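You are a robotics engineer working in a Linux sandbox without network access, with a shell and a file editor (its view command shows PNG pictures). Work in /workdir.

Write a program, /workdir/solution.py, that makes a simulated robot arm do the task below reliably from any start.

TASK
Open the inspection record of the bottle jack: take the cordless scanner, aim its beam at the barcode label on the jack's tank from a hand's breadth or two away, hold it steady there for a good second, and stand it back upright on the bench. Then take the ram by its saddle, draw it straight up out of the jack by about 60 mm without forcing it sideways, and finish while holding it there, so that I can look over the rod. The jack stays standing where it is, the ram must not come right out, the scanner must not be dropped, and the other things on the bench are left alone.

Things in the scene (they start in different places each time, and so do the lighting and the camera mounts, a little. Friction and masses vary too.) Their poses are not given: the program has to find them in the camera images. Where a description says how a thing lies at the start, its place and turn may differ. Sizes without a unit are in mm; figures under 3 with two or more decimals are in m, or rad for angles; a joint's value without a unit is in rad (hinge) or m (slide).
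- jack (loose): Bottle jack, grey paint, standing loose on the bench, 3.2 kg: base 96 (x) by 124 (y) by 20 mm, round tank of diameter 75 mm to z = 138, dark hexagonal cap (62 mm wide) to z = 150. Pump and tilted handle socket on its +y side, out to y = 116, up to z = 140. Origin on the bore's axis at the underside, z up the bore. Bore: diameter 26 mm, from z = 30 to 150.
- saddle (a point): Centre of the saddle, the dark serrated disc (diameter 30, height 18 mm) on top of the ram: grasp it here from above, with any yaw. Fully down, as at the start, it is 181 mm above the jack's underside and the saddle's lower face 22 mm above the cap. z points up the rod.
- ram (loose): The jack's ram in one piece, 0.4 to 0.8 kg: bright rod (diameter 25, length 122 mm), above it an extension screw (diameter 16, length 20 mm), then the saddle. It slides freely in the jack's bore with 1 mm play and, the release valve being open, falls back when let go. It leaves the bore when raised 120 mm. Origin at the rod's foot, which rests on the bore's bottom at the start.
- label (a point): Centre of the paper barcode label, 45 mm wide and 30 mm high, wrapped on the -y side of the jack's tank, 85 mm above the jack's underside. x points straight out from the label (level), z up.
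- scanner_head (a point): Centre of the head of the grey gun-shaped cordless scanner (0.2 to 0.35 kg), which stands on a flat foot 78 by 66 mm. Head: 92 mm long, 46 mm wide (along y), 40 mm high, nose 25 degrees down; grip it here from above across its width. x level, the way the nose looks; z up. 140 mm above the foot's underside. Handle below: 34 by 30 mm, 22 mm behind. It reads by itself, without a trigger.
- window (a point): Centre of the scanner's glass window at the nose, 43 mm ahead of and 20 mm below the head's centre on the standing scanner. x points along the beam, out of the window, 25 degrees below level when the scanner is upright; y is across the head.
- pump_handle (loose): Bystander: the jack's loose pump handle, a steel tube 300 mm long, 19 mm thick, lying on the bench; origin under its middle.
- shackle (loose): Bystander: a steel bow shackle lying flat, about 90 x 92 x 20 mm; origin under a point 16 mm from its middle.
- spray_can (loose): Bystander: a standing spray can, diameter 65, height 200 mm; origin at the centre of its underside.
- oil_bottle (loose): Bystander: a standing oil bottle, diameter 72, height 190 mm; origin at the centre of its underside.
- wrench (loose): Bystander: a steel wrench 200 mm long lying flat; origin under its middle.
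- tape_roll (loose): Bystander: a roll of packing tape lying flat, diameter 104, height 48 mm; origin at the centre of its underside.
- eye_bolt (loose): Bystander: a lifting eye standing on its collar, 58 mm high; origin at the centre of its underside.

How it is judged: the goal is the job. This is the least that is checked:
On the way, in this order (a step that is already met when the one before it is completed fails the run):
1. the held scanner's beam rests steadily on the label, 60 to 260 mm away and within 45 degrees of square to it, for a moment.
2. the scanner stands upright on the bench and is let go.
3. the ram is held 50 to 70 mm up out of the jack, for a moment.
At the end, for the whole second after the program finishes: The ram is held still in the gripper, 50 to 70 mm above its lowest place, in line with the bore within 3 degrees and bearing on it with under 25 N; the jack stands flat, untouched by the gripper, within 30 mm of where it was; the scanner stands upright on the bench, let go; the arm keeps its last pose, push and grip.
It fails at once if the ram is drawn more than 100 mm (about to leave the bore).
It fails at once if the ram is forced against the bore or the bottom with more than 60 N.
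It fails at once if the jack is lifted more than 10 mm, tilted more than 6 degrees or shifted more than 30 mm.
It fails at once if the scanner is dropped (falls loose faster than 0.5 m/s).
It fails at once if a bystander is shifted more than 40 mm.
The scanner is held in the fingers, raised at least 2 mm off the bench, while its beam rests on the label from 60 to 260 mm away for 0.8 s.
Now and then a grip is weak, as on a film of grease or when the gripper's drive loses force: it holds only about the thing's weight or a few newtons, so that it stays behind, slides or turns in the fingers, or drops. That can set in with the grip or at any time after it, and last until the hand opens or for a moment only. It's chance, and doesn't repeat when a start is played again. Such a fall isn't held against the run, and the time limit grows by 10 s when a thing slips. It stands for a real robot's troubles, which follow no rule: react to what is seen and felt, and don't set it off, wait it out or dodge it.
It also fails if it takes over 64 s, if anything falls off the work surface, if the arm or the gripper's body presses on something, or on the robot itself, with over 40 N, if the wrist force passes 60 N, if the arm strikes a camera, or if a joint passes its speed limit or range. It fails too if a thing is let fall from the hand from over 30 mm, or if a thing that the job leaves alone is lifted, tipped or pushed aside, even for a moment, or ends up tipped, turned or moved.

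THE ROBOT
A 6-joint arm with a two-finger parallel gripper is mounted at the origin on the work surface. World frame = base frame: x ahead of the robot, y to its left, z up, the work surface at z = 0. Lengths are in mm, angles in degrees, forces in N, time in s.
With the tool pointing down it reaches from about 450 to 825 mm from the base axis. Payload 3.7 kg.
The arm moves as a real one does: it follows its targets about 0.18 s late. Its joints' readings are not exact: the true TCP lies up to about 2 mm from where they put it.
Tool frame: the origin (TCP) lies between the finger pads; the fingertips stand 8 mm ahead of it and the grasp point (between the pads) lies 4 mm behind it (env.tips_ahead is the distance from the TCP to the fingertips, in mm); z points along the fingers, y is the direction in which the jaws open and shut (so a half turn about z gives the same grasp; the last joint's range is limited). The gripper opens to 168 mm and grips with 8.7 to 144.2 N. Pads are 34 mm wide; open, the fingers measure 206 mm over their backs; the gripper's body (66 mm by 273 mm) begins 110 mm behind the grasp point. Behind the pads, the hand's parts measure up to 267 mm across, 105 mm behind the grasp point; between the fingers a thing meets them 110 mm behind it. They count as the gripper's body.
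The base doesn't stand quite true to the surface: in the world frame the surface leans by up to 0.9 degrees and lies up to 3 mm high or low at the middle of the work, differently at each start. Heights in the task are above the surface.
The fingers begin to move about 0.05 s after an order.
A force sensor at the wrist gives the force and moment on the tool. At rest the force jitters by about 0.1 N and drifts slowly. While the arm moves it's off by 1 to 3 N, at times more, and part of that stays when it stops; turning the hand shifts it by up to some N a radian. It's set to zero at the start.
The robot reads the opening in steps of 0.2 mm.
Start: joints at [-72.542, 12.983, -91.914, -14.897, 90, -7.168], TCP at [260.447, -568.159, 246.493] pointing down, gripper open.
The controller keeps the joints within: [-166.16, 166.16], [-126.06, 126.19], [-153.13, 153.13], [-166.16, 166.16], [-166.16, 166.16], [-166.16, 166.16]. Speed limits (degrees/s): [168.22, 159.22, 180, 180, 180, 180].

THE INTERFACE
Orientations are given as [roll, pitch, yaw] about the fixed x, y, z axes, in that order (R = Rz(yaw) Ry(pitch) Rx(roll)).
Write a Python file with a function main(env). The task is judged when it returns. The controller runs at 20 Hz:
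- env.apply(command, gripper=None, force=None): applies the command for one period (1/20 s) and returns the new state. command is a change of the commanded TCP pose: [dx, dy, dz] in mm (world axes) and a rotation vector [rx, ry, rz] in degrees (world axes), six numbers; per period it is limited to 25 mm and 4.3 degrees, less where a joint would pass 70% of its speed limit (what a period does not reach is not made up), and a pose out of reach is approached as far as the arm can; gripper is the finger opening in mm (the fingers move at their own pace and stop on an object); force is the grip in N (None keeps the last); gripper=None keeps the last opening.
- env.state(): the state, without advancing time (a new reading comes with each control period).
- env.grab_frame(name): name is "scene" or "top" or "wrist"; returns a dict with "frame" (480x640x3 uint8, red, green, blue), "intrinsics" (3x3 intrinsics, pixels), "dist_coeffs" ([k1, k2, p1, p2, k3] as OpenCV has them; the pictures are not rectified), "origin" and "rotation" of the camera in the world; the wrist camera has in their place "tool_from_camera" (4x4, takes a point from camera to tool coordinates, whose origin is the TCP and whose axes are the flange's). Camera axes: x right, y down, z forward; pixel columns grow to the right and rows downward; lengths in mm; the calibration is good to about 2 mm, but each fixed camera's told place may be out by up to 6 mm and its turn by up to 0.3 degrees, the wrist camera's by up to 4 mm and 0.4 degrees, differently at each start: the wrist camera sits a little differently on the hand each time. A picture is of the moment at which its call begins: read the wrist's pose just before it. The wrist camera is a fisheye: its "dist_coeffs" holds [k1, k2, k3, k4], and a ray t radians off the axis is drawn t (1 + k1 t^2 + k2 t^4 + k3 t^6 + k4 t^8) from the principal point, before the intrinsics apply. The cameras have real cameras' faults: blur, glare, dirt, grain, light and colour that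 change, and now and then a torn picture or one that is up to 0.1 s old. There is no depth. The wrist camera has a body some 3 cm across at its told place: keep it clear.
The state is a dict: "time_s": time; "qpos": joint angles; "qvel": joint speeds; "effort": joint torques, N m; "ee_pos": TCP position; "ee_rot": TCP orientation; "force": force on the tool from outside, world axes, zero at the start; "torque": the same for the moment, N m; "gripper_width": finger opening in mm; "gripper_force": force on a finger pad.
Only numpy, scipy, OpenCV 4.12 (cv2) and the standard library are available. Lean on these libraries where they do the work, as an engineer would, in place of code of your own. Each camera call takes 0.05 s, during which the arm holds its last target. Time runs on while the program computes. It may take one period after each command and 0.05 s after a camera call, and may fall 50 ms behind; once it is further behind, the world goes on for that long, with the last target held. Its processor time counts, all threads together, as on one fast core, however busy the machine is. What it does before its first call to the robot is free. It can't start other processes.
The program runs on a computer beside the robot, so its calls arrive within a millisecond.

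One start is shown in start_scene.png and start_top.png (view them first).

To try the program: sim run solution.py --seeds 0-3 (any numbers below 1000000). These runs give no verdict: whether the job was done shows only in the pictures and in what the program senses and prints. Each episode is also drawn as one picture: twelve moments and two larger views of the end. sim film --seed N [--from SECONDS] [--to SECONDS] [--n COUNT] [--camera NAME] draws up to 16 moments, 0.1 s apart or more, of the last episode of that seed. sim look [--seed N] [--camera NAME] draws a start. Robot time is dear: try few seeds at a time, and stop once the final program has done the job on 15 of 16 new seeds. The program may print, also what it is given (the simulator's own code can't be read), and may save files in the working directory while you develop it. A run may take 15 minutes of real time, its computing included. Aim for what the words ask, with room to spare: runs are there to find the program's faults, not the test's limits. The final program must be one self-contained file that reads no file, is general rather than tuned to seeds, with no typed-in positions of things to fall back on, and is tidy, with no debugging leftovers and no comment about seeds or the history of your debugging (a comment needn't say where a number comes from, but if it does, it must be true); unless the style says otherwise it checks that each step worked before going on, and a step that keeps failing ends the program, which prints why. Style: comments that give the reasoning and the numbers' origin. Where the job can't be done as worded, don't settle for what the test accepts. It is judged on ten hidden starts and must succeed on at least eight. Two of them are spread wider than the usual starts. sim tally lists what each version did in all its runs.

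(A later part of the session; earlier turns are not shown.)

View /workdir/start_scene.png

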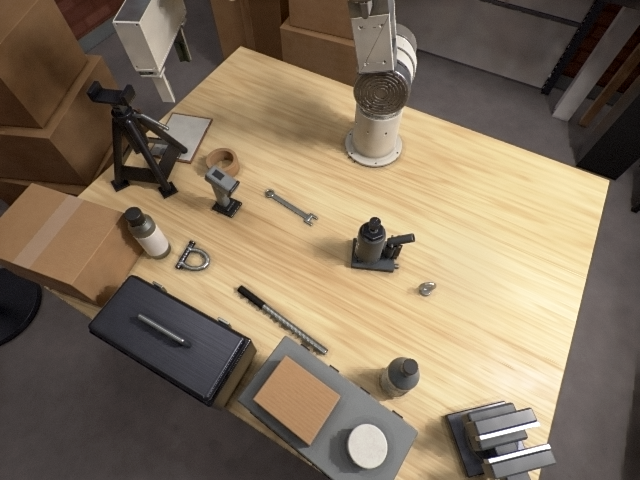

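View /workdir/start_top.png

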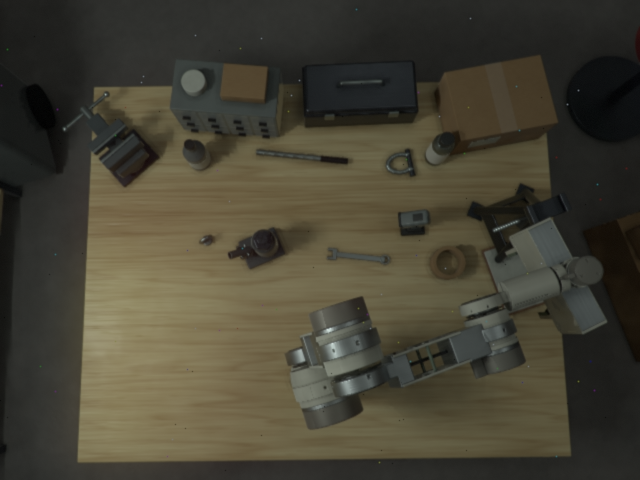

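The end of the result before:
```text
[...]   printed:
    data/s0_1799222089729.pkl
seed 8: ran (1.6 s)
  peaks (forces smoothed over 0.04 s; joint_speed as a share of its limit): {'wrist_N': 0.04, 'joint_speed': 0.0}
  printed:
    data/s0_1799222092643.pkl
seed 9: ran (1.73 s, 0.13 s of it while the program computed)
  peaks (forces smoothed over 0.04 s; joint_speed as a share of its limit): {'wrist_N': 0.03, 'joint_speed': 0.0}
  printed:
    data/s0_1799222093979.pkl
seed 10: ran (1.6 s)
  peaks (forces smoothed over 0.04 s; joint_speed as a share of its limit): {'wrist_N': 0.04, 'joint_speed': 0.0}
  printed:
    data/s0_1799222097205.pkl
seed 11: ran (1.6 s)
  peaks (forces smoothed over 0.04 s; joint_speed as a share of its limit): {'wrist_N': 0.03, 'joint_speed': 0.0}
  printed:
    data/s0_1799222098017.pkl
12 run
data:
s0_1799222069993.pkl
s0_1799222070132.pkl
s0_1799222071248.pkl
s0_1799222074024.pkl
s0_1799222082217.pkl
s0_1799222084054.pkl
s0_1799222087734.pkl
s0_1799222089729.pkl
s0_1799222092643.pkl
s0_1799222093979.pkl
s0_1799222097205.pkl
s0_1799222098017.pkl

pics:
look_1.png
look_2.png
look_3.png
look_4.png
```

```bash
cd /workdir; cat > dv.py <<'E'
import numpy as np, cv2, pickle, glob
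from scipy.spatial.transform import Rotation as Rot
def R(e): return Rot.from_euler('xyz',e,degrees=True).as_matrix()
def proj(f,P):
    q=(P-f['origin'])@R(f['rotation'])
    K=f['intrinsics']
    return np.stack([K[0,0]*q[...,0]/q[...,2]+K[0,2],K[1,1]*q[...,1]/q[...,2]+K[1,2]],-1)
def ortho(f,z=0,x0=200,x1=950,y0=-650,y1=450,s=2):
    X,Y=np.meshgrid(np.arange(x1,x0,-s),np.arange(y1,y0,-s),indexing='ij')
    uv=proj(f,np.stack([X,Y,0*X+z],-1)).astype(np.float32)
    im=cv2.remap(f['frame'],uv[...,0],uv[...,1],cv2.INTER_CUBIC)
    for x in range(300,x1,100):
      for y in range(-600,y1,100): cv2.circle(im,(int((y1-y)/s),int((x1-x)/s)),1 if y else 2,(255,0,0),-1)
    return im
if __name__=='__main__':
  D=[pickle.load(open(f,'rb')) for f in sorted(glob.glob('data/s0_*'))]
  for n in ['top','scene']:
    ims=[ortho(d[n][0]) for d in D]
    cv2.imwrite(f'pics/o_{n}.png',np.vstack([np.hstack(ims[i:i+3]) for i in range(0,12,3)])[...,::-1])
  for d in D: print(d['top'][0]['dist_coeffs'],d['scene'][0]['dist_coeffs'],d['wrist'][0]['tool_from_camera'][:3,3])
E
python3 dv.py
```

View /workdir/pics/o_top.png

View /workdir/pics/o_scene.png

```text
[0. 0. 0. 0. 0.] [0. 0. 0. 0. 0.] [  81.19495034  -15.20051624 -213.21762493]
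[0. 0. 0. 0. 0.] [0. 0. 0. 0. 0.] [  81.19049497  -15.2075309  -213.22170624]
[0. 0. 0. 0. 0.] [0. 0. 0. 0. 0.] [  81.18976175  -15.2048437  -213.2207963 ]
[0. 0. 0. 0. 0.] [0. 0. 0. 0. 0.] [  81.19028975  -15.21017602 -213.22284045]
[0. 0. 0. 0. 0.] [0. 0. 0. 0. 0.] [  81.19515015  -15.20403764 -213.21903089]
[0. 0. 0. 0. 0.] [0. 0. 0. 0. 0.] [  81.18842112  -15.20390702 -213.22076317]
[0. 0. 0. 0. 0.] [0. 0. 0. 0. 0.] [  81.18935795  -15.20574994 -213.22127552]
[0. 0. 0. 0. 0.] [0. 0. 0. 0. 0.] [  81.18551383  -15.20022806 -213.22000098]
[0. 0. 0. 0. 0.] [0. 0. 0. 0. 0.] [  81.19343279  -15.20018873 -213.21789487]
[0. 0. 0. 0. 0.] [0. 0. 0. 0. 0.] [  81.19854522  -15.20182589 -213.21719975]
[0. 0. 0. 0. 0.] [0. 0. 0. 0. 0.] [  81.19210661  -15.20733493 -213.22119925]
[0. 0. 0. 0. 0.] [0. 0. 0. 0. 0.] [  81.19187156  -15.19613669 -213.21661771]
```

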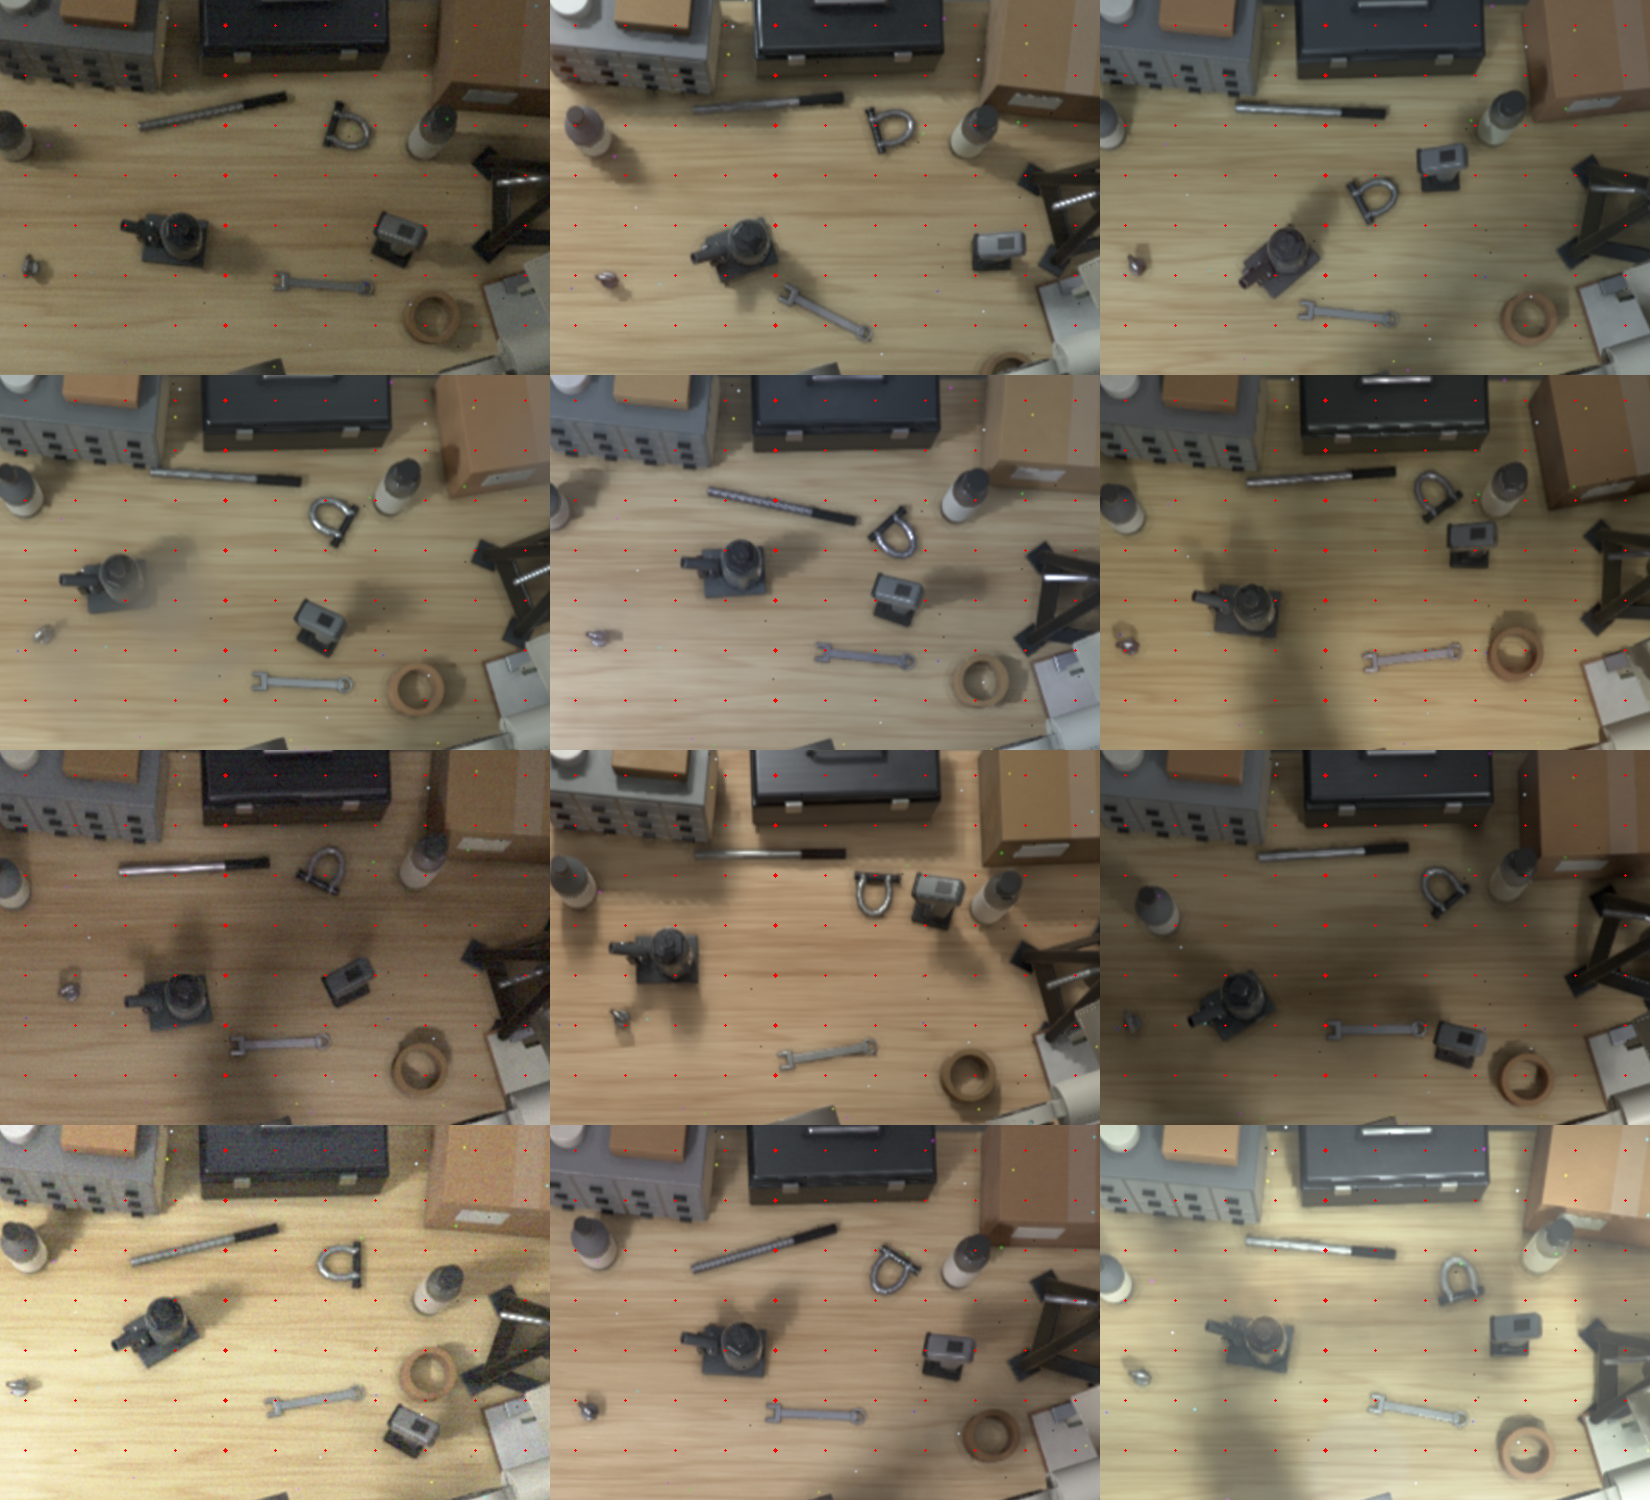

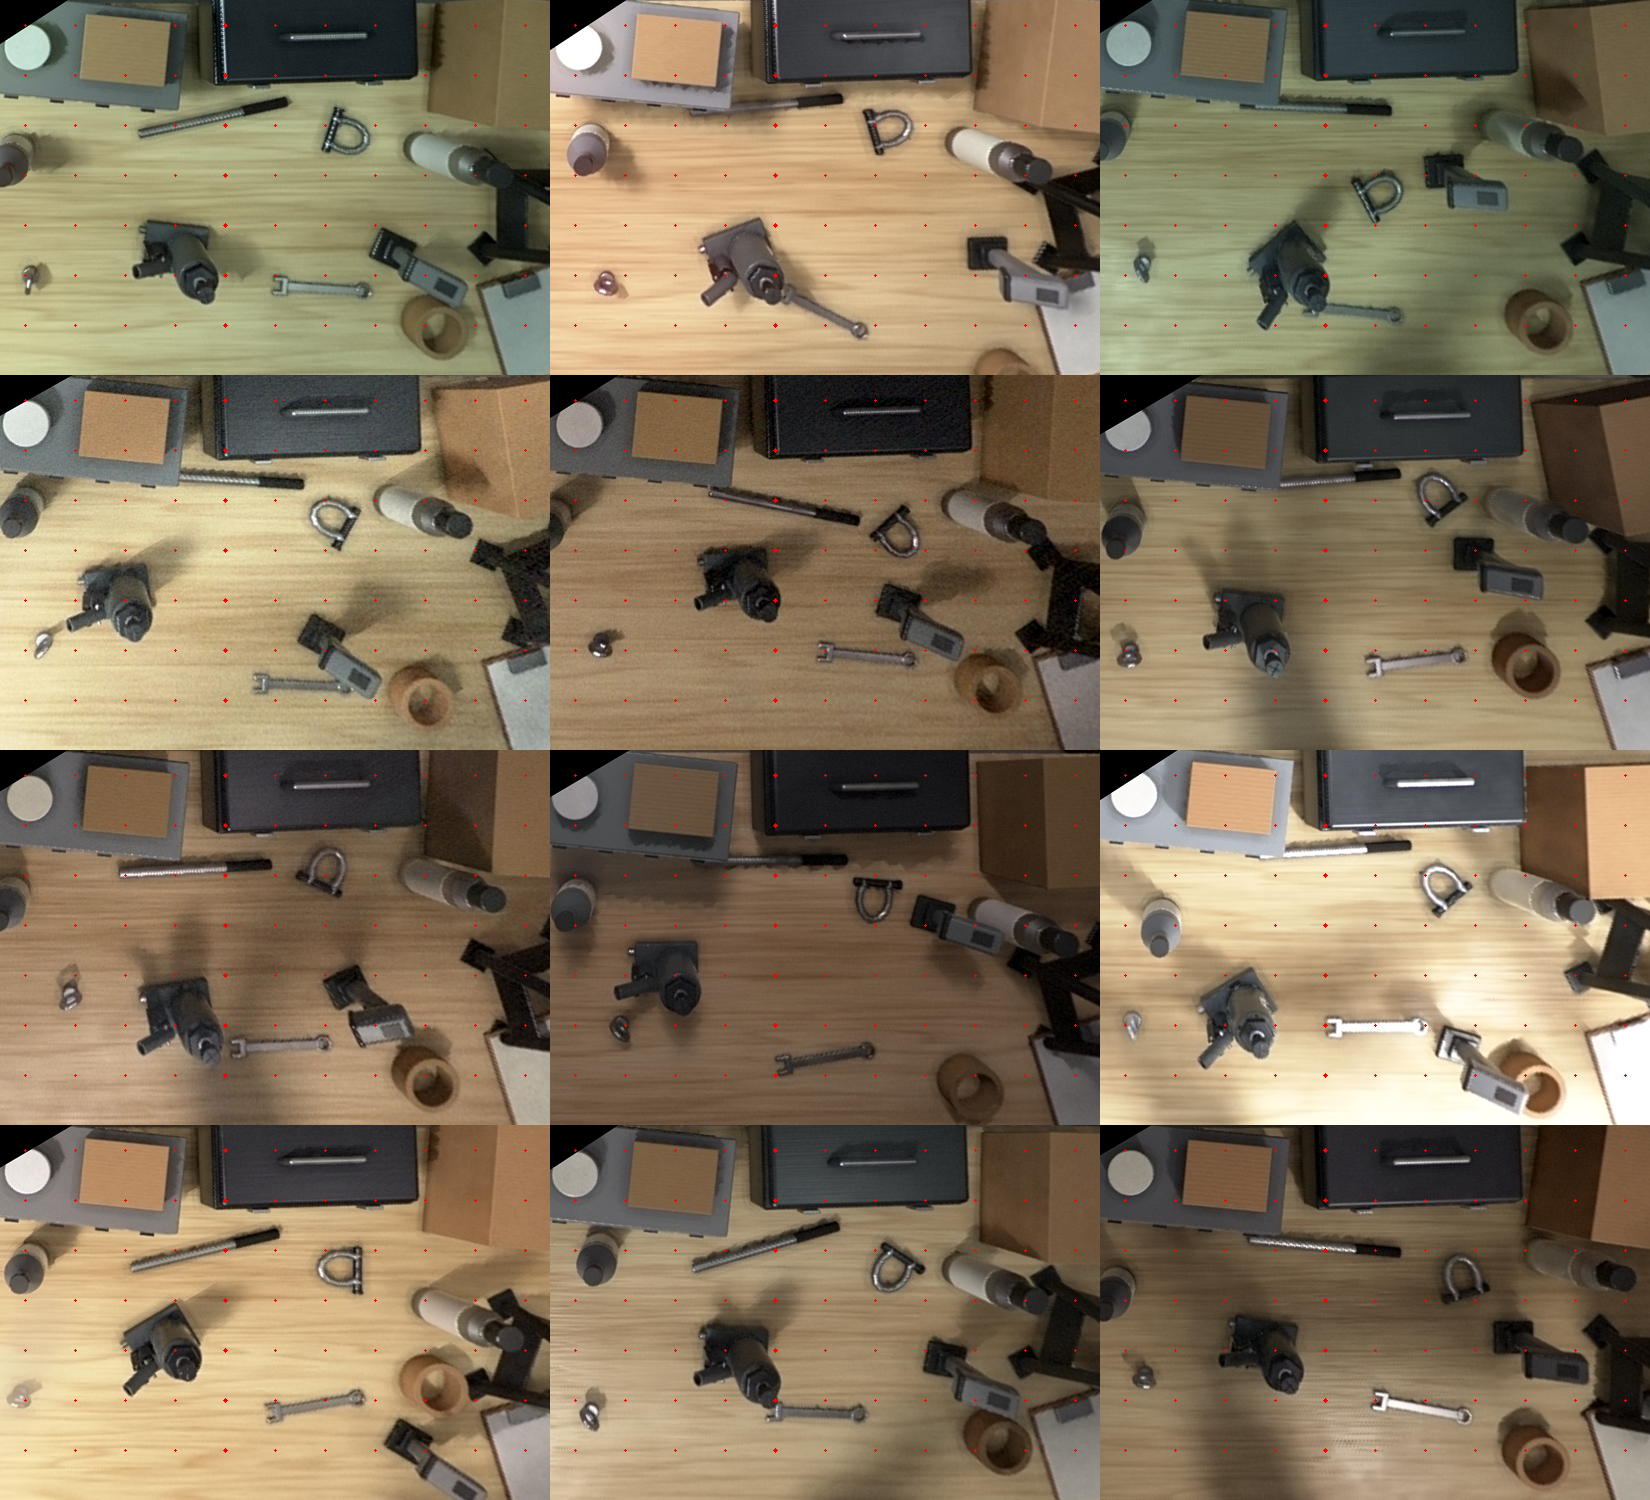

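```bash
cd /workdir; cat > cap1.py <<'E'
import numpy as np, pickle
from scipy.spatial.transform import Rotation as Rot
def down(yaw,tilt=0,roll=0): return Rot.from_euler('z',yaw,degrees=True)*Rot.from_euler('y',tilt,degrees=True)*Rot.from_euler('x',180+roll,degrees=True)
def main(env):
    log=[];views=[]
    def ap(c,**k):
        s=env.apply(c,**k); log.append((np.array(c),s)); return s
    def go(p,r,v=350,w=65):
        s=env.state(); p0=s['ee_pos']; r0=Rot.from_euler('xyz',s['ee_rot'],degrees=True)
        d=np.array(p)-p0; rv=(r*r0.inv()).as_rotvec(degrees=True)
        n=int(max(np.linalg.norm(d)/v,np.linalg.norm(rv)/w,0.3)*1.3*20)
        u=np.minimum(1,np.minimum(np.arange(1,n+1),np.arange(n,0,-1))/(0.22*n)); u/=u.sum()
        for a in u: ap(np.r_[d*a,rv*a])
        for _ in range(8): s=ap(np.zeros(6))
        print(round(s['time_s'],1),np.round(s['ee_pos']-p,1),np.round(s['qpos'],1),np.round(s['force'],1))
    def snap():
        s=env.state(); views.append((s,[env.grab_frame('wrist') for _ in range(2)]))
    fx={n:env.grab_frame(n) for n in ['scene','top']}
    go([260,-568,400],down(-65))
    S=np.array([480,-335,0.]);J=np.array([495,65,0.])
    go(S+[0,0,380],down(-65));snap()
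    go(S+[0,0,230],down(-90));snap()
    go(S+[30,60,230],down(0));snap()
    go(S+[120,0,210],down(0));snap()
    go(S+[0,130,210],down(80));snap()
    go(S+[0,0,210],down(80));snap()
    go(J+[0,-170,240],down(80));snap()
    go(J+[0,-250,200],down(80,-20));snap()
    go(J+[0,0,250],down(80));snap()
    go(J+[0,0,250],down(0));snap()
    go(J+[110,0,240],down(0,10,10));snap()
    go(J+[0,-80,240],down(-80));snap()
    go(J+[-150,-80,240],down(-80));snap()
    go(J+[-220,-80,200],down(-80));snap()
    pickle.dump((log,views,fx),open('data/ex1.pkl','wb'))
E
sim run cap1.py --seeds 10; python3 -c "
import pickle,cv2,numpy as np
log,views,fx=pickle.load(open('data/ex1.pkl','rb'))
ims=[v[1][0]['frame'][:340] for v in views]+[fx['scene']['frame'][:340]]
cv2.imwrite('pics/a.png',np.vstack([np.hstack(ims[i:i+3]) for i in range(0,15,3)])[...,::-1])"
```

View /workdir/pics/a.png

```text
seed 10: ran (21.87 s, 0.12 s of it while the program computed)
  peaks (forces smoothed over 0.04 s; joint_speed as a share of its limit): {'wrist_N': 5.86, 'joint_speed': 0.52}
  printed:
    1.1 [ 0.2  0.1 -0.7] [-72.6  12.2 -65.7  12.1  90.   -7.6] [ 0.   0.  -0.3]
    2.6 [-1.  -0.9  1.3] [-42.7   4.6 -77.8   7.6  90.   22.4] [-0.  -0.1  0. ]
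    3.6 [ 1.  -0.3  1.4] [ -42.5    7.2 -101.6  -18.9   90.    47.3] [0.6 0.2 0.2]
    5.9 [-0.3  0.5 -1.2] [ -36.     6.2 -103.1  -19.3   89.9  -35.9] [ 0.1 -0.7 -0.1]
    6.8 [-0.7  0.2  1. ] [-35.7  24.8 -82.5 -17.5  90.  -35.8] [ 0.7 -0.9  0.9]
    8.8 [ 0.2  0.  -2.5] [ -31.6   -2.  -115.7  -23.6   89.8 -111.5] [ 0.9 -0.7 -0.4]
    9.8 [-0.   1.1  0.1] [ -42.5    8.3 -104.3  -22.7   90.  -122.5] [ 0.9 -1.4  0.5]
    11.2 [-0.5 -1.8 -0.7] [ -21.1   -7.  -114.3  -17.2   90.1 -101. ] [ 1.3 -1.   0. ]
    12.0 [-0.4  1.3 -0.2] [ -39.     3.4 -107.6  -11.   107.2 -120.5] [ 1.7 -1.  -0.1]
    13.4 [-0.6 -2.1 -1. ] [  -1.9   -9.  -114.2  -15.3   90.2  -81.7] [ 1.2 -0.9 -0. ]
    15.4 [ 0.   1.1 -0. ] [  -1.4   -8.8 -113.9  -15.1   90.    -1.6] [ 0.1 -0.9  0.1]
    16.4 [-0.7  0.1 -0.5] [ -5.7  18.1 -80.4   2.4  98.8  -5.7] [ 0.1 -1.2  0.9]
    18.4 [ 0.3 -0.  -1.7] [ -11.    -9.  -116.2  -17.3   90.3   69. ] [-0.2  0.1  0.2]
    19.5 [ 0.5 -0.2 -0.8] [ -15.5  -40.6 -133.9   -3.2   90.    64.5] [ 0.2 -0.1 -0.4]
    20.4 [ 0.3 -0.2  1.4] [ -19.6  -60.3 -144.9    5.3   90.    60.4] [ 0.5 -0.  -1.4]
seed 10 drawn, picture: /workdir/pics/film_13_10.png
1 run
```

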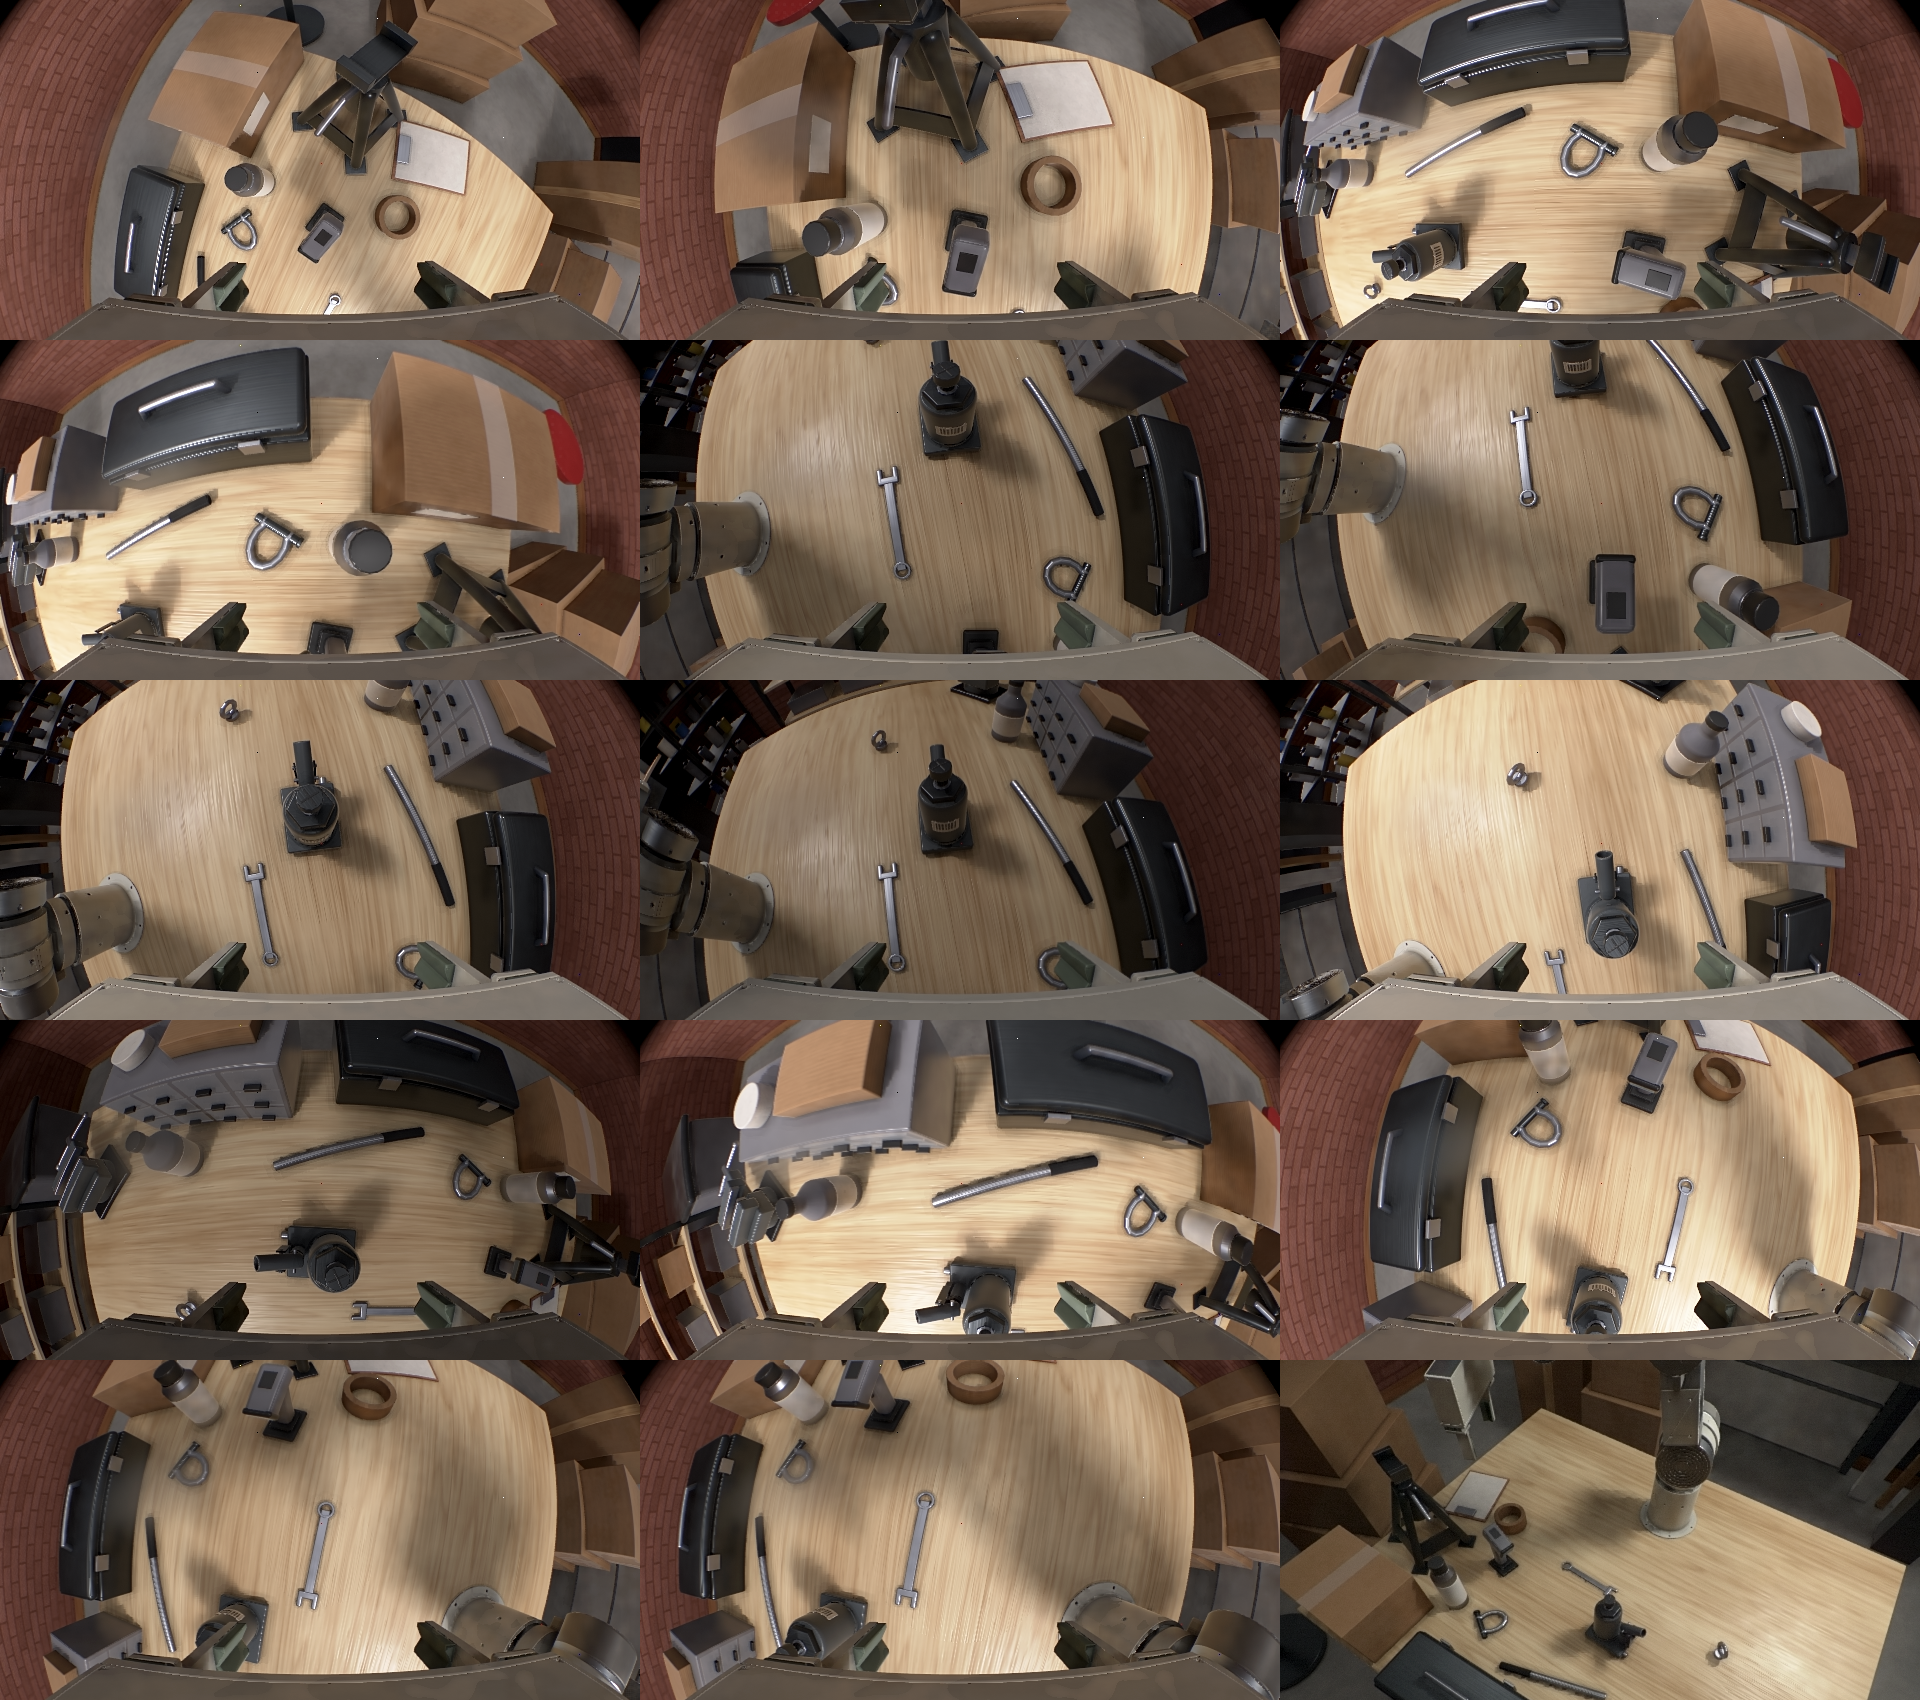

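```bash
cd /workdir; cat > z.py <<'E'
import pickle,cv2,numpy as np
log,views,fx=pickle.load(open('data/ex1.pkl','rb'))
L=[(1,325,252),(2,370,262),(5,335,255),(11,365,50),(12,275,50),(4,310,60),(7,305,120),(8,330,225),(9,320,240),(10,330,275),(6,310,115),(2,140,255)]
ims=[]
for i,u,v in L:
    f=views[i][1][0]['frame']; c=cv2.getRectSubPix(f,(120,120),(u,v)); c=(c/255.)**0.6*255
    ims.append(cv2.resize(c.astype(np.uint8),None,fx=4,fy=4,interpolation=cv2.INTER_CUBIC))
cv2.imwrite('pics/a.png',np.vstack([np.hstack(ims[i:i+4]) for i in range(0,12,4)])[...,::-1])
from scipy.optimize import least_squares
from scipy.spatial.transform import Rotation as Rot
Q=np.radians([s['qpos'] for c,s in log]);P=np.array([s['ee_pos'] for c,s in log]);Rm=Rot.from_euler('xyz',[s['ee_rot'] for c,s in log],degrees=True).as_matrix()
# wrist-plane model
def fk(p):
    d1,a2,a3,d5,d4,d6,a1=p
    q1,q2,q3,q4=Q.T[:4]
    t2=q2;t3=q2-q3;t4=q2-q3+q4
    r=a1+a2*np.sin(t2)+a3*np.sin(t3)+d5*np.sin(t4); z=d1+a2*np.cos(t2)+a3*np.cos(t3)+d5*np.cos(t4)
    W=np.stack([r*np.cos(q1)-d4*np.sin(q1),r*np.sin(q1)+d4*np.cos(q1),z],1)
    return W+d6*Rm[:,:,2]
r=least_squares(lambda p:(fk(p)-P).ravel(),[200,400,400,100,78,300,0]);print(r.x,np.abs(r.fun).max())
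for c,s in log[::6]: print(round(s['time_s'],2),np.round(s['force'],1),np.round(s['torque'],2),np.round(c,1))
E
python3 z.py
```

View /workdir/pics/a.png

View /workdir/pics/film_13_10.png

```text
[3.09580000e+02 3.34600000e+02 3.25740000e+02 2.30160000e+02
 7.80000000e+01 3.05390000e+02 8.46236979e-13] 1.0231815394945443e-12
0.15 [-0.1  0.3 -0.2] [ 0.01 -0.    0.  ] [-0.  -0.   6.7 -0.  -0.   0. ]
0.45 [ 0.6  0.1 -0.8] [-0.04 -0.01  0.01] [-0.  -0.  16.2 -0.  -0.   0. ]
0.75 [1.5 0.2 4.4] [0.   0.01 0.  ] [0. 0. 0. 0. 0. 0.]
1.05 [ 0.   0.  -0.3] [ 0.01  0.02 -0.01] [0. 0. 0. 0. 0. 0.]
1.35 [-2.5 -2.  -0.1] [-0.29  0.27  0.  ] [11.6 12.3 -1.   0.   0.  -0. ]
1.65 [-0.6  0.6 -0.4] [-0.01  0.01  0.  ] [11.6 12.3 -1.   0.   0.  -0. ]
1.95 [-1.5  0.8 -0.4] [ 0.01 -0.01  0.01] [11.6 12.3 -1.   0.   0.  -0. ]
2.25 [2.7 2.3 0.1] [ 0.28 -0.23  0.02] [0. 0. 0. 0. 0. 0.]
2.55 [ 0.1 -0.   0.3] [-0.01 -0.01 -0.01] [0. 0. 0. 0. 0. 0.]
2.95 [0.4 1.1 2.8] [-0.02 -0.01  0.03] [  0.1   0.1 -16.    0.    0.   -2.6]
3.25 [-0.6  1.1 -0.7] [-0.01 -0.01 -0.02] [ 0.   0.  -6.6  0.   0.  -1.1]
3.55 [ 0.3  0.4 -0.5] [-0.03 -0.01 -0.03] [0. 0. 0. 0. 0. 0.]
3.95 [0.5 0.3 0.4] [-0.03  0.02 -0.03] [ 0.5  1.1 -0.   0.   0.   1.7]
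4.25 [-0.3  0.5  0. ] [-0.02  0.   -0.03] [ 1.   2.1 -0.   0.   0.   3.2]
4.55 [-0.4 -1.1  0.3] [ 0.01 -0.01 -0.  ] [ 1.   2.1 -0.   0.   0.   3.2]
4.85 [ 1.  -0.2  1. ] [ 0.03 -0.   -0.  ] [ 1.   2.1 -0.   0.   0.   3.2]
5.15 [-1.9 -1.3 -0.3] [0.02 0.   0.04] [ 1.   2.1 -0.   0.   0.   3.2]
5.45 [ 0.7 -1.1 -1.1] [ 0.05 -0.    0.03] [ 0.3  0.6 -0.   0.   0.   0.8]
5.75 [ 0.2 -0.9 -0.1] [ 0.04 -0.01  0.02] [0. 0. 0. 0. 0. 0.]
6.15 [-3.7  0.3 -1.3] [0.33 0.46 0.03] [12.7 -8.5 -2.6  0.  -0.   0. ]
6.45 [ 1.4 -2.6  1.6] [-0.07 -0.17  0.04] [0. 0. 0. 0. 0. 0.]
6.75 [ 0.2 -0.5  0.2] [ 0.   -0.04  0.03] [0. 0. 0. 0. 0. 0.]
7.15 [ 1.8 -1.9 -1.6] [-0.06 -0.08  0.01] [-3.5  3.8 -0.1  0.   0.   2.3]
7.45 [ 0.3  0.1 -1.1] [-0.   -0.01  0.01] [-4.8  5.2 -0.1  0.   0.   3.2]
7.75 [ 1.3 -2.7  1.3] [0.03 0.02 0.05] [-4.8  5.2 -0.1  0.   0.   3.2]
8.05 [ 1.  -2.  -0.7] [0.03 0.02 0.03] [-4.8  5.2 -0.1  0.   0.   3.2]
8.35 [ 0.  -0.6  0.6] [0.12 0.08 0.05] [-2.1  2.3 -0.   0.   0.   1.4]
8.65 [ 0.6 -0.5  1. ] [0.06 0.03 0.02] [0. 0. 0. 0. 0. 0.]
9.05 [ 1.1  1.2 -0.2] [0.24 0.02 0.  ] [ -0.  -16.2   0.3   0.   -0.    0. ]
9.35 [ 1.3 -1.9 -1.6] [0.05 0.03 0.02] [ -0.  -16.2   0.3   0.   -0.    0. ]
9.65 [ 0.6 -1.5 -1.3] [-0.15  0.07  0.02] [0. 0. 0. 0. 0. 0.]
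10.05 [ 0.5 -3.3 -0.5] [-0.28  0.01  0.03] [ 0.8 12.9  1.6  0.   0.  -0. ]
10.35 [ 2.7 -1.9 -0.9] [-0.04  0.02  0.04] [ 1.  16.1  2.1  0.   0.  -0. ]
10.65 [ 0.2 -0.8 -1. ] [0.04 0.05 0.01] [ 0.8 12.9  1.6  0.   0.  -0. ]
10.95 [ 2.   2.  -0.3] [0.27 0.02 0.02] [0. 0. 0. 0. 0. 0.]
11.35 [1.1 1.5 1.5] [0.24 0.04 0.01] [  0.1 -12.4  -6.2   3.1  -0.6   0. ]
11.65 [ 1.7 -1.9 -1.4] [-0.75  0.08  0.03] [0. 0. 0. 0. 0. 0.]
11.95 [ 1.9 -0.9  0.2] [-0.88  0.16  0.03] [0. 0. 0. 0. 0. 0.]
12.35 [ 2.4 -5.1 -1.8] [-1.39  0.22  0.02] [-0.  16.5  3.3 -1.3  0.2 -0. ]
12.65 [ 3.1 -1.2 -0.5] [-0.54  0.1   0.03] [-0.  16.5  3.3 -1.3  0.2 -0. ]
12.95 [ 3.2 -0.3  1.1] [-0.05  0.08  0.02] [-0.   8.3  1.6 -0.7  0.1 -0. ]
13.25 [ 1.5  0.6 -0.1] [0.16 0.03 0.04] [0. 0. 0. 0. 0. 0.]
13.65 [ 1.2 -1.  -0.1] [0.01 0.02 0.04] [ 0.   0.   0.  -0.   0.  -1.4]
13.95 [ 0.3 -0.1 -0.6] [0.01 0.01 0.04] [ 0.   0.1  0.  -0.   0.  -3.2]
14.25 [ 1.5 -1.4 -0.5] [0.02 0.01 0.04] [ 0.   0.1  0.  -0.   0.  -3.2]
14.55 [-0.3 -1.1 -0.5] [ 0.03 -0.01  0.02] [ 0.   0.1  0.  -0.   0.  -3.2]
14.85 [ 0.4 -0.4 -0.7] [0.03 0.02 0.04] [ 0.   0.1  0.  -0.   0.  -2.3]
15.15 [ 0.8 -1.2  0. ] [ 0.02  0.02 -0.01] [0. 0. 0. 0. 0. 0.]
15.45 [ 0.1 -0.9  0.1] [ 0.01 -0.02  0.01] [0. 0. 0. 0. 0. 0.]
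15.85 [0.7 0.  1.6] [-0.08  0.02  0.04] [15.4 -0.2 -1.4  1.4  1.4 -0.1]
16.15 [ 4.6 -2.2 -2.6] [-0.59 -0.87 -0.01] [0. 0. 0. 0. 0. 0.]
16.55 [ 0.3 -0.5 -0.5] [-0.47 -0.47  0.03] [-1.2 -0.9 -0.  -0.2 -0.  -0.9]
16.85 [0.3 0.2 0.6] [-0.42 -0.53  0.02] [-4.2 -3.1 -0.1 -0.6 -0.  -3. ]
17.15 [-1.2  0.   1.2] [-0.42 -0.26  0.02] [-4.2 -3.1 -0.1 -0.6 -0.  -3. ]
17.45 [ 1.2 -0.2  0.7] [-0.32 -0.13  0.01] [-4.2 -3.1 -0.1 -0.6 -0.  -3. ]
17.75 [-0.6 -1.2  1.8] [-0.2  -0.04 -0.  ] [-4.2 -3.1 -0.1 -0.6 -0.  -3. ]
18.05 [ 0.2 -0.2  0.2] [-0.09  0.07 -0.02] [-0.6 -0.4 -0.  -0.1 -0.  -0.4]
18.35 [ 0.   0.3 -0.2] [-0.03  0.01 -0.02] [0. 0. 0. 0. 0. 0.]
18.75 [ 3.7  1.4 -2.2] [-0.02 -0.47  0.01] [-15.8   0.    0.2  -0.    0.    0. ]
19.05 [0.1 2.2 0.3] [-0.01 -0.   -0.  ] [-13.1   0.    0.2  -0.    0.    0. ]
19.35 [-1.4  0.7  0.8] [ 0.    0.16 -0.  ] [0. 0. 0. 0. 0. 0.]
19.75 [3.3 0.8 1.4] [-0.02 -0.39  0.02] [-11.1   0.   -6.1  -0.   -0.    0. ]
20.05 [-3.3 -0.7 -2.8] [ 0.01  0.36 -0.01] [0. 0. 0. 0. 0. 0.]
20.35 [ 0.5 -0.  -1.4] [-0.02  0.03  0.  ] [0. 0. 0. 0. 0. 0.]
```

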